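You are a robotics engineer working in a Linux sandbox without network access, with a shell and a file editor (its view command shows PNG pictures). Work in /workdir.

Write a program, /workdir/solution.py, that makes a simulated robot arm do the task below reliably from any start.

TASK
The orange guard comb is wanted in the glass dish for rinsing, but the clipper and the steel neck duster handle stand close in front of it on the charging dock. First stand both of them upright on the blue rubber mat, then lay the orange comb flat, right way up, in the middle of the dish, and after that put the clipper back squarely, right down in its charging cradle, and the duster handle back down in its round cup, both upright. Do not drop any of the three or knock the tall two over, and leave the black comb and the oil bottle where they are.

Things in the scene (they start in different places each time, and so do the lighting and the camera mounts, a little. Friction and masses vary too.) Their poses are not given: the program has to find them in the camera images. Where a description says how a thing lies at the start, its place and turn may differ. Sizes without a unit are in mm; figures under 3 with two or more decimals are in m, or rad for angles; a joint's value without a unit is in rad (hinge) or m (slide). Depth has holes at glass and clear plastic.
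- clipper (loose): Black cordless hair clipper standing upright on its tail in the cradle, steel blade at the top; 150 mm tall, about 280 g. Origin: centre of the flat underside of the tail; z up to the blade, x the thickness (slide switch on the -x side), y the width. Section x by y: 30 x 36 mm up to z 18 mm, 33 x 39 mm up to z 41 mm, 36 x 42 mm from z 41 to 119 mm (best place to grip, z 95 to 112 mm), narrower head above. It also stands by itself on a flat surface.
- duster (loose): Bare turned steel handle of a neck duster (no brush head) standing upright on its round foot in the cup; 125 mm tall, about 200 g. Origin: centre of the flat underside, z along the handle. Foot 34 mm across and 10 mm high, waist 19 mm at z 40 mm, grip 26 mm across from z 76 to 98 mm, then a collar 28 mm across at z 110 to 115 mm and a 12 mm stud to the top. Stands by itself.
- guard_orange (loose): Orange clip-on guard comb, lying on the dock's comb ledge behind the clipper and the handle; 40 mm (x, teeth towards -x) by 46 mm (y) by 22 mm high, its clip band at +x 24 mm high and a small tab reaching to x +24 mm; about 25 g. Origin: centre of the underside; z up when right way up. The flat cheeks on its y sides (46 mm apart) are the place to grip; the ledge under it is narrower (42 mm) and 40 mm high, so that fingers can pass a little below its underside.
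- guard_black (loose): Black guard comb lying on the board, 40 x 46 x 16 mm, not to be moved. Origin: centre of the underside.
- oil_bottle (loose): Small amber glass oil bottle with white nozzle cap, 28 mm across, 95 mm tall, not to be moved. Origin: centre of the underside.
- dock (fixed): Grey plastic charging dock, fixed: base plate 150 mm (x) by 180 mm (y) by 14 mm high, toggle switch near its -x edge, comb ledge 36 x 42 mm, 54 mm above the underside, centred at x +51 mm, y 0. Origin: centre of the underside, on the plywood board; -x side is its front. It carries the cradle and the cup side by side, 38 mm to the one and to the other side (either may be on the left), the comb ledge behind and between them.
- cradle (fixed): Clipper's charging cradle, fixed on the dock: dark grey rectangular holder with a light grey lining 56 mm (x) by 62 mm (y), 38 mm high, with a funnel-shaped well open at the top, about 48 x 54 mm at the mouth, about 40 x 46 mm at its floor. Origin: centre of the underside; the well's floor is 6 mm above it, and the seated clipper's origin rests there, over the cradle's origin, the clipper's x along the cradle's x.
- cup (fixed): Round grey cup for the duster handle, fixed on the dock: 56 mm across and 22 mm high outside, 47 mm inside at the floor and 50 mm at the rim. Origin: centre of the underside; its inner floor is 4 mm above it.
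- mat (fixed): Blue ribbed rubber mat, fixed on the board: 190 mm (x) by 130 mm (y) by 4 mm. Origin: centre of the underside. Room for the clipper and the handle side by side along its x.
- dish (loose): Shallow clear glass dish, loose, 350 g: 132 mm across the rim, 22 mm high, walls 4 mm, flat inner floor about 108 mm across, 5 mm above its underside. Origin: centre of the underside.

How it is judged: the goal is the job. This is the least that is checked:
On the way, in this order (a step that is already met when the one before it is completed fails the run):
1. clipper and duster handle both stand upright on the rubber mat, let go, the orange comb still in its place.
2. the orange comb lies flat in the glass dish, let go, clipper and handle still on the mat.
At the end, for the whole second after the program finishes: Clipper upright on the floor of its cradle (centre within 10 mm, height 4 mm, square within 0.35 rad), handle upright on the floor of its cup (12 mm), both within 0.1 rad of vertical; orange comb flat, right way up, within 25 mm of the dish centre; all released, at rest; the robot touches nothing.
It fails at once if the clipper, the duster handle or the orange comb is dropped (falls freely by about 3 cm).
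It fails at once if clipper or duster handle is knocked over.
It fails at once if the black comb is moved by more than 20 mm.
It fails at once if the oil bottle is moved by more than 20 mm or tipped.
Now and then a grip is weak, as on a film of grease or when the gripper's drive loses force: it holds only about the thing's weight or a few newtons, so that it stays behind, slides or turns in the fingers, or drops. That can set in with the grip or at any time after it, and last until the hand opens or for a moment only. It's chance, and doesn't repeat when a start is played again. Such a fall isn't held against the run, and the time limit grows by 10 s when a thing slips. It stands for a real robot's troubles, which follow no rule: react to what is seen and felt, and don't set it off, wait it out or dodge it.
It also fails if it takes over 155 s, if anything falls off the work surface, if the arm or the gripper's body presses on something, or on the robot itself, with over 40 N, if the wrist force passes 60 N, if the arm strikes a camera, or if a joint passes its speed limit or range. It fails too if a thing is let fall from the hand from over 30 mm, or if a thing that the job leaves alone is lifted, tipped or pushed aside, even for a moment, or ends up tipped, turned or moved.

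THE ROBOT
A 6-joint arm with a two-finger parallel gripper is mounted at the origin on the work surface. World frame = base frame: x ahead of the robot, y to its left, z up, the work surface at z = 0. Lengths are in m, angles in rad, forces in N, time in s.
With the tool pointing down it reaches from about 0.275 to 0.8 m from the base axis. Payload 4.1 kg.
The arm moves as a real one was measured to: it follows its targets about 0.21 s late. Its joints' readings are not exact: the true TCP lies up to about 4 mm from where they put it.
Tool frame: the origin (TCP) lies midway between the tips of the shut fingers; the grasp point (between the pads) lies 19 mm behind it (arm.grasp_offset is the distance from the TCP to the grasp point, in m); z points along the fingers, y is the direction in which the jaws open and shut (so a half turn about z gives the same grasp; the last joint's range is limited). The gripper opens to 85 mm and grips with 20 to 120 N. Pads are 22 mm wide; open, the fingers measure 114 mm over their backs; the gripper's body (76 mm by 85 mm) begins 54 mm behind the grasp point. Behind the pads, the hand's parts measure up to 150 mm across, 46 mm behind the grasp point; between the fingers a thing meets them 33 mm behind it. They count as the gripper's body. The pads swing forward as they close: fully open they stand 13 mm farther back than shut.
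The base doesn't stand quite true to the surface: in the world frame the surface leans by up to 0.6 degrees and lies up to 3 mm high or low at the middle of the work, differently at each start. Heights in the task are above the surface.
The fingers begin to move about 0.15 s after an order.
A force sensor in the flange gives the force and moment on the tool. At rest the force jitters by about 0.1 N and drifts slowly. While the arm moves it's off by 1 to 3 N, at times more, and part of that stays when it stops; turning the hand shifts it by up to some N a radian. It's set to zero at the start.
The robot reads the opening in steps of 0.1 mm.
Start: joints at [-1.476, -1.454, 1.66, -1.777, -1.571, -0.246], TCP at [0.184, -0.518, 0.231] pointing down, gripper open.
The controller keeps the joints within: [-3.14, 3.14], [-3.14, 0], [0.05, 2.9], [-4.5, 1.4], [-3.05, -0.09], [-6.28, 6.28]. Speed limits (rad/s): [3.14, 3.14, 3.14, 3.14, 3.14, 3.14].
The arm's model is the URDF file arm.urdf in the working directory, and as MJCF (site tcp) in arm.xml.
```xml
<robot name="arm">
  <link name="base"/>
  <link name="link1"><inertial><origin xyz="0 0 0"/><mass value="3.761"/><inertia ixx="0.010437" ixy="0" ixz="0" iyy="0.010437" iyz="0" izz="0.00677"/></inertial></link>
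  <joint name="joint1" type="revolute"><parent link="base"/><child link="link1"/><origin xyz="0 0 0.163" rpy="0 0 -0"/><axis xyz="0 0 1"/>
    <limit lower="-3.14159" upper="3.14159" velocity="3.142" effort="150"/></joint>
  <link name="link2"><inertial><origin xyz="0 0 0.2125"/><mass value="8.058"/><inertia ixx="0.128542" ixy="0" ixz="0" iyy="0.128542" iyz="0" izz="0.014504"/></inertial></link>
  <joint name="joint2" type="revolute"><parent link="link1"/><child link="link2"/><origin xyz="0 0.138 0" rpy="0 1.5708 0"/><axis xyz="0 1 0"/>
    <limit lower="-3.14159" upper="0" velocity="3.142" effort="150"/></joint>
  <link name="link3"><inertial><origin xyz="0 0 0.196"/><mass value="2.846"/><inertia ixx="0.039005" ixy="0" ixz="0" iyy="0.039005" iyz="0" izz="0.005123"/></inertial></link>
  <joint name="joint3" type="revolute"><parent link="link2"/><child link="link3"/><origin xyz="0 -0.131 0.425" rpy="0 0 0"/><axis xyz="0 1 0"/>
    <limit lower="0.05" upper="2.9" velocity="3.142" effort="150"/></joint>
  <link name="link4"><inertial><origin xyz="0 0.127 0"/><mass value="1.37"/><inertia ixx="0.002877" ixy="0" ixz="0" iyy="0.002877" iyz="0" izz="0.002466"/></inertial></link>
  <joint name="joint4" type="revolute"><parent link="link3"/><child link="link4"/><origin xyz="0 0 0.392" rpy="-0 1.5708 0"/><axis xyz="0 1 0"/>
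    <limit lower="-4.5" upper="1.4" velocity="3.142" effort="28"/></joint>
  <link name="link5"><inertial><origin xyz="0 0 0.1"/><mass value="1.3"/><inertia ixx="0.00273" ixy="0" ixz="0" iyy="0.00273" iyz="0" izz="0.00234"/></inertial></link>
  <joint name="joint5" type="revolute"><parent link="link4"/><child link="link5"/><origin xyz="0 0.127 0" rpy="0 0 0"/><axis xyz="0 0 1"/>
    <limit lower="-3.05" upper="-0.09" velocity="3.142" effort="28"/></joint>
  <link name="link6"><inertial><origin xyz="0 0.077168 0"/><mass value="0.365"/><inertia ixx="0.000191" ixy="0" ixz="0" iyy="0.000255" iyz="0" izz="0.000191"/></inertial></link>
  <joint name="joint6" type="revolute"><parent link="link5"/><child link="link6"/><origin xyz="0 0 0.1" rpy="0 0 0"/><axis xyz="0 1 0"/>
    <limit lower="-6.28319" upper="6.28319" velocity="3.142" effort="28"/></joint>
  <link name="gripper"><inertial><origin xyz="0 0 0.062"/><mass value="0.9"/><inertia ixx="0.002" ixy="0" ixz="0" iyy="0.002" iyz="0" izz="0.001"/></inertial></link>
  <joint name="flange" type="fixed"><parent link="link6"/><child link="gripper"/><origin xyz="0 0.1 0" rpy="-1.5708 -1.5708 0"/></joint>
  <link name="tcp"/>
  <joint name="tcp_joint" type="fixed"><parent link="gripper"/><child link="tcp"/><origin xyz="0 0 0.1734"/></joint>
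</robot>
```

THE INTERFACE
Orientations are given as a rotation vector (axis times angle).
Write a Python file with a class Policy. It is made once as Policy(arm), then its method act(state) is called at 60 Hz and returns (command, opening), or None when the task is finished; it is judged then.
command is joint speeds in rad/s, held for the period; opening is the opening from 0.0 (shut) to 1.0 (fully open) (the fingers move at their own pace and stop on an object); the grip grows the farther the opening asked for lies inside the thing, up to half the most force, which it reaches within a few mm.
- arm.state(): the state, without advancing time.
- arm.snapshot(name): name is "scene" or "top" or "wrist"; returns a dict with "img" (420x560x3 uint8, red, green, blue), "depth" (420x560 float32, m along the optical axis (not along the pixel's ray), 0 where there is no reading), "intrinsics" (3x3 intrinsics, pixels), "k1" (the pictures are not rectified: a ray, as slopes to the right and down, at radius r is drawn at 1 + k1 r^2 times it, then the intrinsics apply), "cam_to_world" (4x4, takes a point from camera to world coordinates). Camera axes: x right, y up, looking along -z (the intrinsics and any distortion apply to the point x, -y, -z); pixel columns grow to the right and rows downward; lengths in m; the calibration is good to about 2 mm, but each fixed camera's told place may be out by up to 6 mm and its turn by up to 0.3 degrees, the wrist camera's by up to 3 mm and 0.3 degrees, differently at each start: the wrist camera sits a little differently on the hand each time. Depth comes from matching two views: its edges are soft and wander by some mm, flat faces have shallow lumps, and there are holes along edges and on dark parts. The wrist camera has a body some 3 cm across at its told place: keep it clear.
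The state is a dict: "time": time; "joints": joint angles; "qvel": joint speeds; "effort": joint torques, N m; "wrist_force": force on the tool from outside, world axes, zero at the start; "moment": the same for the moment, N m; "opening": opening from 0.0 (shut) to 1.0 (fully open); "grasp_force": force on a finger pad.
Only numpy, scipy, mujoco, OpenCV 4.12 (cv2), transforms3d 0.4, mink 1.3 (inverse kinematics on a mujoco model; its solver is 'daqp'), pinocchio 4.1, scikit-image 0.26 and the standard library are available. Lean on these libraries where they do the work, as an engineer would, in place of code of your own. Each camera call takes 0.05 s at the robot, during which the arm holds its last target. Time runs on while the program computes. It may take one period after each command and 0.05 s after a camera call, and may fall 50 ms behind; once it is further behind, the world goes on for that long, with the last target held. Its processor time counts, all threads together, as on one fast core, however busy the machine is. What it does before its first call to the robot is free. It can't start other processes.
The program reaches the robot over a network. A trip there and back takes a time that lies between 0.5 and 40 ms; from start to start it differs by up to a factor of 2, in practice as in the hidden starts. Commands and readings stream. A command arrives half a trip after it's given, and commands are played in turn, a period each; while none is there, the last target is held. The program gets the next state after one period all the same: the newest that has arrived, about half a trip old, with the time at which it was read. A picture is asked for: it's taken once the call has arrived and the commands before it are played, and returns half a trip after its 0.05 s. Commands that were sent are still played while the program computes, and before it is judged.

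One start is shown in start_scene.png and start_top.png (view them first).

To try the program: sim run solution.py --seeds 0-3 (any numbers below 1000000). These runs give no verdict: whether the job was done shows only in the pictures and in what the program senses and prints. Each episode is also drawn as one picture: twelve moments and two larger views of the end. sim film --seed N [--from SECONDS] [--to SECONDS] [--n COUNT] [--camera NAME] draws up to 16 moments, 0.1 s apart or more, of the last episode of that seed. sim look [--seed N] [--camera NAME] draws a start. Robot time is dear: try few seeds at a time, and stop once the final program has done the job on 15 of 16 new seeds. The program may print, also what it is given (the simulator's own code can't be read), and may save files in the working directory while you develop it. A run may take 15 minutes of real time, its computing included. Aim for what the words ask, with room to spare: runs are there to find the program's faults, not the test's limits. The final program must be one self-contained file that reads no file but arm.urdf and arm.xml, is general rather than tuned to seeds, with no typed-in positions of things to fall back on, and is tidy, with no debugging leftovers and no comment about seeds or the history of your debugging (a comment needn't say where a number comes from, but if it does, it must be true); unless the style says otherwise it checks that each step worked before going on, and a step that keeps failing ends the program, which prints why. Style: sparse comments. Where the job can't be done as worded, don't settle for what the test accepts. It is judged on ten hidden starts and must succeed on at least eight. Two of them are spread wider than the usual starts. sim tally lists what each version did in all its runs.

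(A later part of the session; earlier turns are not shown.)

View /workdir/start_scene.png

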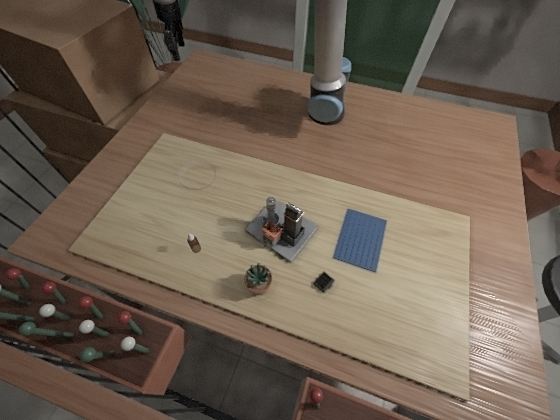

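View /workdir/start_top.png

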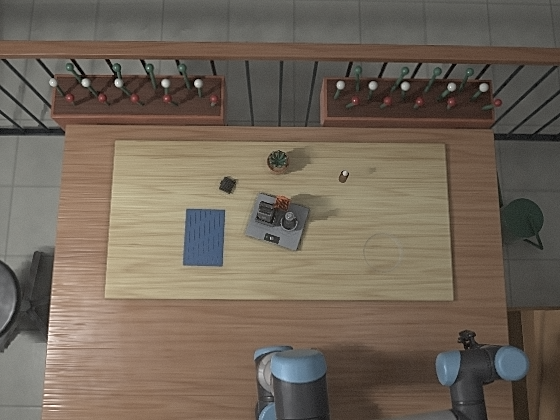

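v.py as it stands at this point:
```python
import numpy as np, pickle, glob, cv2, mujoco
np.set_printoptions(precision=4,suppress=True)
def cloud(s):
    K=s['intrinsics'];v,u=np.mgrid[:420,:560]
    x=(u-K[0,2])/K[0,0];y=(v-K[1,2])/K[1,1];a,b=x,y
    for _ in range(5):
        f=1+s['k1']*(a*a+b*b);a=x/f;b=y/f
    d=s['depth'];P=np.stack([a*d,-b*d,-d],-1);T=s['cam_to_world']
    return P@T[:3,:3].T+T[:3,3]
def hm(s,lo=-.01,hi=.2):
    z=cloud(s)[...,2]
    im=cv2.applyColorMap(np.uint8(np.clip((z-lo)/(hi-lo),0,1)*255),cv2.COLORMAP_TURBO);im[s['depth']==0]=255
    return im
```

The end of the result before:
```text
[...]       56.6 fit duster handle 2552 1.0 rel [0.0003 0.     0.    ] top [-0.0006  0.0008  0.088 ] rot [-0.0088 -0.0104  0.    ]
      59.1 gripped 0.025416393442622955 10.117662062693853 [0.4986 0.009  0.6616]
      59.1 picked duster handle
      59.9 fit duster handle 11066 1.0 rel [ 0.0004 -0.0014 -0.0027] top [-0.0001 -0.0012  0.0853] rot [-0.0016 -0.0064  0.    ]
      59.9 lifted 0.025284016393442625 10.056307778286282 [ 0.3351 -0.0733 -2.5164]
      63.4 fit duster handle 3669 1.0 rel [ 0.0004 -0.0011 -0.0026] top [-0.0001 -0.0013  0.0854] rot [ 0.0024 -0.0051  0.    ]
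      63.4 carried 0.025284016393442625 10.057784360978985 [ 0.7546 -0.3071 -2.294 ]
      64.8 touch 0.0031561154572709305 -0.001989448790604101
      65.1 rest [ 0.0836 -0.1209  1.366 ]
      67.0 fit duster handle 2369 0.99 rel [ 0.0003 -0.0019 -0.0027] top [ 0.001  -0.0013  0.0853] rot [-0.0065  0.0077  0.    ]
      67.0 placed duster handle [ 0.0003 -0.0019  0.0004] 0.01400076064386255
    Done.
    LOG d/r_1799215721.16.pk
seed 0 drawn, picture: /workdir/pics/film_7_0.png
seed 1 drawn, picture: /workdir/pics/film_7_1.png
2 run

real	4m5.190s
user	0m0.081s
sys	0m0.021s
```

View /workdir/pics/film_7_0.png

```bash
cd /workdir; cat > sh.py <<'E'
from v import *
import sys
d=pickle.load(open(sys.argv[1],'rb'));t0,t1=map(float,sys.argv[2:4])
S=[s for s in d['shots'] if t0<=s[1]<=t1]
I=[]
for n,t,s,_ in S:
    im=s['img'][...,::-1].copy();cv2.putText(im,f'{t:.1f}',(5,25),0,.8,(255,255,255),2);I.append(im)
    if len(sys.argv)>4:I.append(hm(s))
while len(I)%4:I.append(0*I[0])
cv2.imwrite('m.png',np.vstack([np.hstack(I[i:i+4]) for i in range(0,len(I),4)]))
E
cat > lg.py <<'E'
from v import *
import sys
np.set_printoptions(linewidth=200,precision=3)
L=pickle.load(open(sys.argv[1],'rb'))['L'];t0,t1=map(float,sys.argv[2:4]);k=int(sys.argv[4])
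L=L[(L[:,0]>=t0)&(L[:,0]<=t1)][::k]
for r in L: print('%6.2f xyz %6.1f %6.1f %6.1f F %6.1f %6.1f %6.1f gap %5.1f gf %5.1f cmd %5.1f'%(r[0],*r[1:4]*1000,*r[6:9],*r[12:15]))
E
python sh.py d/r_1799215709.63.pk 3 44; python lg.py d/r_1799215709.63.pk 36 42.5 5;python lg.py d/r_1799215709.63.pk 16.7 18.8 3
```

View /workdir/m.png

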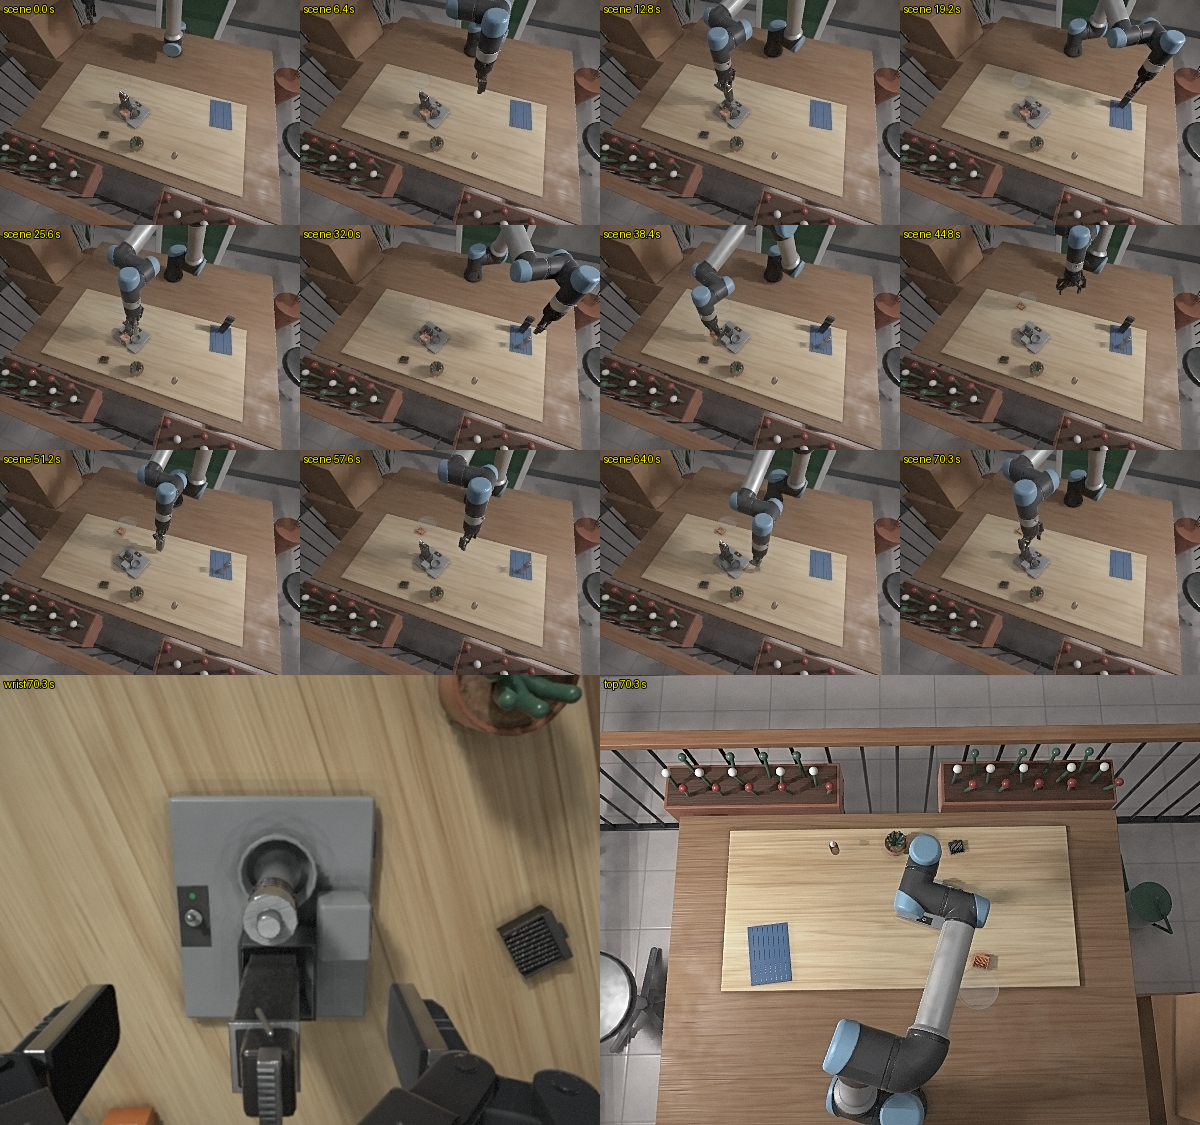

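```text
 36.00 xyz  669.0 -117.1   67.3 F   -7.5   -2.1    0.7 gap  74.0 gf   0.0 cmd  74.0
 36.08 xyz  669.0 -117.1   67.3 F   -7.6   -2.0    0.8 gap  74.0 gf   0.0 cmd  69.0
 36.17 xyz  669.0 -117.1   67.3 F   -7.3   -2.1    0.6 gap  74.0 gf   0.0 cmd  64.0
 36.25 xyz  669.0 -117.1   67.3 F   -7.2   -2.0    0.5 gap  69.8 gf   0.0 cmd  59.0
 36.33 xyz  669.0 -117.1   67.3 F   -7.4   -1.9    0.4 gap  64.9 gf   0.0 cmd  54.0
 36.42 xyz  669.0 -117.1   67.3 F   -7.6   -1.6    0.2 gap  59.8 gf   0.0 cmd  49.0
 36.50 xyz  669.0 -117.1   67.3 F   -7.3   -1.8    0.4 gap  54.8 gf   0.0 cmd  44.0
 36.58 xyz  669.0 -117.1   67.3 F   -7.4   -2.1    0.5 gap  49.8 gf   0.0 cmd   0.0
 36.67 xyz  669.0 -117.1   67.3 F  -10.4   -1.0    7.6 gap  45.1 gf  30.6 cmd   0.0
 36.75 xyz  669.0 -117.1   67.3 F   -7.9   -2.1    3.0 gap  44.5 gf  61.9 cmd   0.0
 36.83 xyz  669.0 -117.1   67.3 F   -7.9   -1.7    3.3 gap  44.5 gf  61.9 cmd   0.0
 36.92 xyz  669.0 -117.1   67.3 F   -7.0   -1.7    1.1 gap  45.5 gf  10.5 cmd   0.0
 37.00 xyz  669.0 -117.1   67.3 F   -7.3   -1.8    0.6 gap  45.8 gf   1.3 cmd   0.0
 37.08 xyz  669.0 -117.1   69.1 F   -7.8   -2.0    0.1 gap  45.8 gf   1.0 cmd   0.0
 37.17 xyz  669.0 -117.1   74.1 F   -7.7   -2.0   -0.1 gap  45.8 gf   1.0 cmd   0.0
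 37.25 xyz  669.0 -117.1   77.5 F   -7.6   -2.5   -0.3 gap  45.8 gf   0.9 cmd   0.0
 37.33 xyz  669.0 -117.1   78.1 F   -7.3   -1.9    0.1 gap  45.8 gf   0.8 cmd   0.0
 37.42 xyz  669.0 -117.1   78.1 F   -7.4   -1.9    0.0 gap  45.8 gf   0.7 cmd   0.0
 37.50 xyz  669.0 -117.1   78.1 F   -7.2   -2.8   -0.2 gap  45.8 gf   0.9 cmd   0.0
 37.58 xyz  669.0 -117.1   78.1 F   -7.6   -2.2   -0.4 gap  45.8 gf   1.0 cmd   0.0
 37.67 xyz  669.0 -117.4   78.1 F   -7.5   -2.3   -0.3 gap  45.8 gf   1.0 cmd   0.0
 37.82 xyz  668.9 -120.1   78.1 F   -7.7   -2.3   -0.3 gap  45.8 gf   1.0 cmd   0.0
 37.90 xyz  668.6 -127.2   78.0 F   -8.1   -2.1    0.5 gap  45.8 gf   1.0 cmd   0.0
 37.98 xyz  668.2 -138.4   77.9 F   -7.2   -1.6   -0.3 gap  45.8 gf   1.0 cmd   0.0
 38.07 xyz  668.0 -153.8   77.9 F   -7.8   -0.4    0.1 gap  45.8 gf   1.0 cmd   0.0
 38.15 xyz  668.0 -172.9   77.7 F   -8.3   -0.8    0.0 gap  45.8 gf   1.0 cmd   0.0
 38.23 xyz  667.8 -189.7   77.4 F   -7.8   -2.0    0.9 gap  45.8 gf   1.0 cmd   0.0
 38.32 xyz  667.3 -202.2   75.2 F   -7.3   -0.8    1.2 gap  45.8 gf   1.0 cmd   0.0
 38.40 xyz  665.7 -213.4   69.1 F   -8.0   -3.3    0.7 gap  43.6 gf  63.3 cmd   0.0
 38.48 xyz  661.3 -226.4   59.5 F   -7.6   -1.2    0.8 gap  43.6 gf  63.2 cmd   0.0
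 38.57 xyz  653.5 -237.4   49.9 F   -7.7   -0.9    1.3 gap  43.6 gf  63.2 cmd   0.0
 38.65 xyz  644.6 -244.4   42.9 F   -7.4   -2.0   -0.6 gap  43.6 gf  63.2 cmd   0.0
 38.73 xyz  635.1 -248.7   39.9 F   -7.0   -1.1   -0.5 gap  43.6 gf  63.2 cmd   0.0
 38.82 xyz  621.4 -251.8   39.3 F   -7.4   -1.0   -0.5 gap  43.6 gf  63.2 cmd   0.0
 38.90 xyz  603.1 -252.9   39.4 F   -7.2   -3.0    0.2 gap  43.6 gf  63.2 cmd   0.0
 38.98 xyz  582.3 -253.0   39.4 F   -5.9   -0.9   -0.5 gap  43.6 gf  63.2 cmd   0.0
 39.07 xyz  563.4 -253.0   39.5 F   -7.2   -1.3   -0.1 gap  43.6 gf  63.2 cmd   0.0
 39.15 xyz  548.5 -253.0   41.0 F   -7.6   -1.3   -0.8 gap  43.6 gf  63.2 cmd   0.0
 39.23 xyz  534.3 -253.0   44.7 F   -8.9   -0.6   -1.1 gap  43.6 gf  63.2 cmd   0.0
 39.32 xyz  518.4 -253.0   45.5 F   -8.1   -2.1   -0.9 gap  43.6 gf  63.2 cmd   0.0
 39.40 xyz  498.5 -253.0   45.5 F   -7.6   -3.2    0.6 gap  43.6 gf  63.2 cmd   0.0
 39.48 xyz  477.6 -253.0   45.5 F   -8.6   -2.0    0.4 gap  43.6 gf  63.2 cmd   0.0
 39.57 xyz  459.1 -253.0   45.5 F   -8.0   -2.8   -2.1 gap  43.6 gf  63.4 cmd   0.0
 39.65 xyz  444.8 -253.2   45.5 F   -6.0   -1.4   -0.5 gap  43.6 gf  63.3 cmd   0.0
 39.73 xyz  434.6 -253.3   45.4 F   -6.9   -3.1    0.6 gap  43.6 gf  63.3 cmd   0.0
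 39.82 xyz  428.6 -253.4   45.3 F   -9.1   -3.2   -0.3 gap  43.6 gf  63.3 cmd   0.0
 39.90 xyz  426.7 -253.5   45.3 F   -6.4   -2.2    0.3 gap  43.6 gf  63.3 cmd   0.0
 39.98 xyz  426.7 -253.5   45.3 F   -7.7   -1.6   -0.7 gap  43.6 gf  63.3 cmd   0.0
 40.07 xyz  426.7 -253.5   45.3 F   -7.9   -2.1   -0.7 gap  43.6 gf  63.3 cmd   0.0
 40.15 xyz  426.7 -253.5   45.3 F   -8.0   -1.9   -0.6 gap  43.6 gf  63.3 cmd   0.0
 40.23 xyz  426.7 -253.5   45.3 F   -7.5   -2.0   -0.3 gap  43.6 gf  63.3 cmd   0.0
 40.38 xyz  426.7 -253.5   44.1 F   -7.3   -2.0   -0.3 gap  43.6 gf  63.3 cmd   0.0
 40.47 xyz  426.7 -253.5   39.7 F   -7.1   -1.6   -0.1 gap  43.6 gf  63.3 cmd   0.0
 40.55 xyz  426.7 -253.5   33.0 F   -6.9   -2.0    0.4 gap  43.6 gf  63.3 cmd   0.0
 40.63 xyz  426.7 -253.5   26.9 F   -7.8   -2.2    0.8 gap  43.6 gf  63.3 cmd   0.0
 40.72 xyz  426.7 -253.5   24.0 F   -7.6   -3.0    0.5 gap  43.6 gf  63.3 cmd   0.0
 40.80 xyz  426.7 -253.5   23.6 F   -7.8   -2.3   -0.3 gap  43.6 gf  63.3 cmd   0.0
 40.88 xyz  426.7 -253.5   23.6 F   -8.0   -1.9    0.1 gap  43.6 gf  63.3 cmd   0.0
 40.97 xyz  426.7 -253.5   23.6 F  -10.2   -0.9   13.9 gap  43.6 gf  64.8 cmd   0.0
 41.05 xyz  426.7 -253.5   23.6 F  -11.8    1.1   25.2 gap  43.6 gf  66.0 cmd   0.0
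 41.13 xyz  426.7 -253.5   25.5 F  -12.8    2.4   29.8 gap  43.6 gf  66.5 cmd   0.0
 41.22 xyz  426.7 -253.5   25.5 F   -8.6   -1.0   17.6 gap  43.6 gf  65.3 cmd   0.0
 41.30 xyz  426.7 -253.5   25.5 F   -5.6   -2.9    8.4 gap  43.6 gf  64.2 cmd   0.0
 41.38 xyz  426.7 -253.5   25.5 F   -6.1   -3.0    6.3 gap  43.6 gf  64.0 cmd   0.0
 41.47 xyz  426.7 -253.5   25.5 F   -6.1   -2.8    5.4 gap  43.6 gf  63.9 cmd  46.1
 41.55 xyz  426.7 -253.5   25.5 F   -6.5   -2.7    4.8 gap  43.6 gf  63.8 cmd  50.2
 41.63 xyz  426.7 -253.5   25.5 F   -7.4   -1.7    0.7 gap  45.4 gf  11.1 cmd  54.4
 41.72 xyz  426.7 -253.5   25.5 F   -7.3   -1.7   -0.3 gap  49.5 gf   0.0 cmd  58.6
 41.80 xyz  426.7 -253.5   25.5 F   -7.5   -2.1    0.3 gap  53.7 gf   0.0 cmd  62.7
 41.88 xyz  426.7 -253.5   25.5 F   -8.0   -1.7   -0.0 gap  57.8 gf   0.0 cmd  66.0
 41.97 xyz  426.7 -253.5   25.5 F   -7.5   -2.0    0.2 gap  62.1 gf   0.0 cmd  66.0
 42.05 xyz  426.7 -253.5   25.5 F   -7.6   -1.7   -0.1 gap  65.8 gf   0.0 cmd  66.0
 42.13 xyz  426.7 -253.5   25.8 F   -7.4   -2.0   -0.1 gap  66.1 gf   0.0 cmd  66.0
 42.22 xyz  426.7 -253.5   29.0 F   -7.7   -1.5   -0.1 gap  66.1 gf   0.0 cmd  66.0
 42.30 xyz  426.7 -253.5   37.3 F   -7.4   -2.4   -0.5 gap  66.1 gf   0.0 cmd  66.0
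 42.38 xyz  426.7 -253.5   50.4 F   -8.1   -2.1   -1.0 gap  66.1 gf   0.0 cmd  66.0
 42.47 xyz  426.7 -253.5   68.4 F   -8.1   -2.7   -1.7 gap  66.1 gf   0.0 cmd  66.0
 16.70 xyz  409.2  412.0  121.4 F   -8.5  -14.1   -2.6 gap  34.7 gf  59.9 cmd   0.0
 16.75 xyz  409.2  412.0  121.4 F   -8.6  -13.9   -2.4 gap  34.7 gf  59.9 cmd   0.0
 16.80 xyz  409.2  412.0  121.0 F   -8.0  -14.2   -2.3 gap  34.7 gf  59.9 cmd   0.0
 16.85 xyz  409.2  412.0  120.5 F   -8.3  -14.1   -2.3 gap  34.7 gf  59.9 cmd   0.0
 16.90 xyz  409.2  412.0  120.0 F   -7.8  -14.1   -2.3 gap  34.7 gf  59.9 cmd   0.0
 16.95 xyz  409.2  412.0  119.5 F   -8.1  -14.6   -2.4 gap  34.7 gf  59.9 cmd   0.0
 17.00 xyz  409.2  412.0  119.0 F   -8.2  -14.6   -2.2 gap  34.7 gf  59.9 cmd   0.0
 17.05 xyz  409.2  412.0  118.5 F   -8.0  -14.7   -2.1 gap  34.7 gf  59.9 cmd   0.0
 17.10 xyz  409.2  412.0  118.0 F   -7.8  -14.0   -1.9 gap  34.7 gf  59.9 cmd   0.0
 17.15 xyz  409.2  412.0  117.5 F   -8.6  -14.4   -2.1 gap  34.7 gf  59.9 cmd   0.0
 17.20 xyz  409.2  412.0  117.0 F   -8.0  -14.7   -2.3 gap  34.7 gf  59.9 cmd   0.0
 17.25 xyz  409.2  412.0  116.5 F   -8.8  -14.2   -2.2 gap  34.7 gf  59.9 cmd   0.0
 17.30 xyz  409.2  412.0  116.0 F   -8.6  -14.6   -2.4 gap  34.7 gf  59.9 cmd   0.0
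 17.35 xyz  409.2  412.0  115.5 F   -8.1  -14.5   -2.7 gap  34.7 gf  59.9 cmd   0.0
 17.40 xyz  409.2  412.0  115.0 F   -8.7  -14.6   -2.3 gap  34.7 gf  59.9 cmd   0.0
 17.45 xyz  409.2  412.0  114.5 F   -8.5  -14.6   -2.4 gap  34.7 gf  59.9 cmd   0.0
 17.50 xyz  409.2  412.0  114.0 F   -8.5  -14.7   -2.4 gap  34.7 gf  59.9 cmd   0.0
 17.55 xyz  409.2  412.0  115.0 F   -9.9  -14.4    4.2 gap  34.7 gf  60.7 cmd   0.0
 17.60 xyz  409.2  412.0  115.8 F  -12.2  -15.6   10.2 gap  34.7 gf  61.6 cmd   0.0
 17.65 xyz  409.2  412.0  115.8 F  -12.5  -15.9   10.0 gap  34.7 gf  61.6 cmd   0.0
 17.70 xyz  409.2  412.0  115.8 F  -11.0  -15.4    6.6 gap  34.7 gf  61.2 cmd   0.0
 17.75 xyz  409.2  412.0  115.8 F  -10.4  -15.0    4.3 gap  34.7 gf  60.9 cmd   0.0
 17.80 xyz  409.2  412.0  115.8 F   -9.9  -14.4    3.1 gap  34.7 gf  60.7 cmd   0.0
 17.85 xyz  409.2  412.0  115.8 F   -9.7  -14.5    1.5 gap  34.7 gf  60.5 cmd   0.0
 17.90 xyz  409.2  412.0  115.8 F   -9.5  -14.4    1.6 gap  34.7 gf  60.5 cmd  35.5
 17.95 xyz  409.2  412.0  115.8 F   -9.3  -14.4    1.0 gap  34.7 gf  60.4 cmd  38.0
 18.00 xyz  409.2  412.0  115.8 F   -9.0  -14.3    1.1 gap  34.7 gf  60.4 cmd  40.5
 18.05 xyz  409.2  412.0  115.8 F   -9.0  -14.6    0.7 gap  34.7 gf  60.4 cmd  43.0
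 18.10 xyz  409.2  412.0  115.8 F   -8.4  -14.7   -0.7 gap  36.5 gf   0.0 cmd  45.5
 18.15 xyz  409.2  412.0  115.8 F   -8.0  -14.9   -0.2 gap  39.1 gf   0.0 cmd  48.0
 18.20 xyz  409.2  412.0  115.8 F   -8.4  -14.4   -0.3 gap  41.6 gf   0.0 cmd  50.5
 18.25 xyz  409.2  412.0  115.8 F   -8.6  -14.5    0.1 gap  43.9 gf   0.0 cmd  53.0
 18.30 xyz  409.2  412.0  115.8 F   -8.0  -14.6   -0.1 gap  46.5 gf   0.0 cmd  55.5
 18.35 xyz  409.2  412.0  115.8 F   -8.4  -14.5   -0.3 gap  49.0 gf   0.0 cmd  56.0
 18.40 xyz  409.2  412.0  115.8 F   -8.2  -14.5   -0.2 gap  51.5 gf   0.0 cmd  56.0
 18.45 xyz  409.2  412.0  115.8 F   -8.6  -14.6   -0.2 gap  54.0 gf   0.0 cmd  56.0
 18.50 xyz  409.2  412.0  115.8 F   -8.5  -14.8   -0.0 gap  55.9 gf   0.0 cmd  56.0
 18.55 xyz  409.2  412.0  115.8 F   -8.2  -14.3   -0.2 gap  56.0 gf   0.0 cmd  56.0
 18.60 xyz  409.2  412.0  116.4 F   -8.7  -14.5    0.2 gap  56.0 gf   0.0 cmd  56.0
 18.65 xyz  409.2  412.0  118.2 F   -8.3  -14.2   -0.5 gap  56.0 gf   0.0 cmd  56.0
 18.70 xyz  409.2  412.0  122.0 F   -8.1  -14.6   -0.4 gap  56.0 gf   0.0 cmd  56.0
 18.75 xyz  409.2  412.0  127.5 F   -8.3  -14.6   -0.5 gap  56.0 gf   0.0 cmd  56.0
 18.80 xyz  409.2  412.0  134.8 F   -8.4  -13.8   -0.9 gap  56.0 gf   0.0 cmd  56.0
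```

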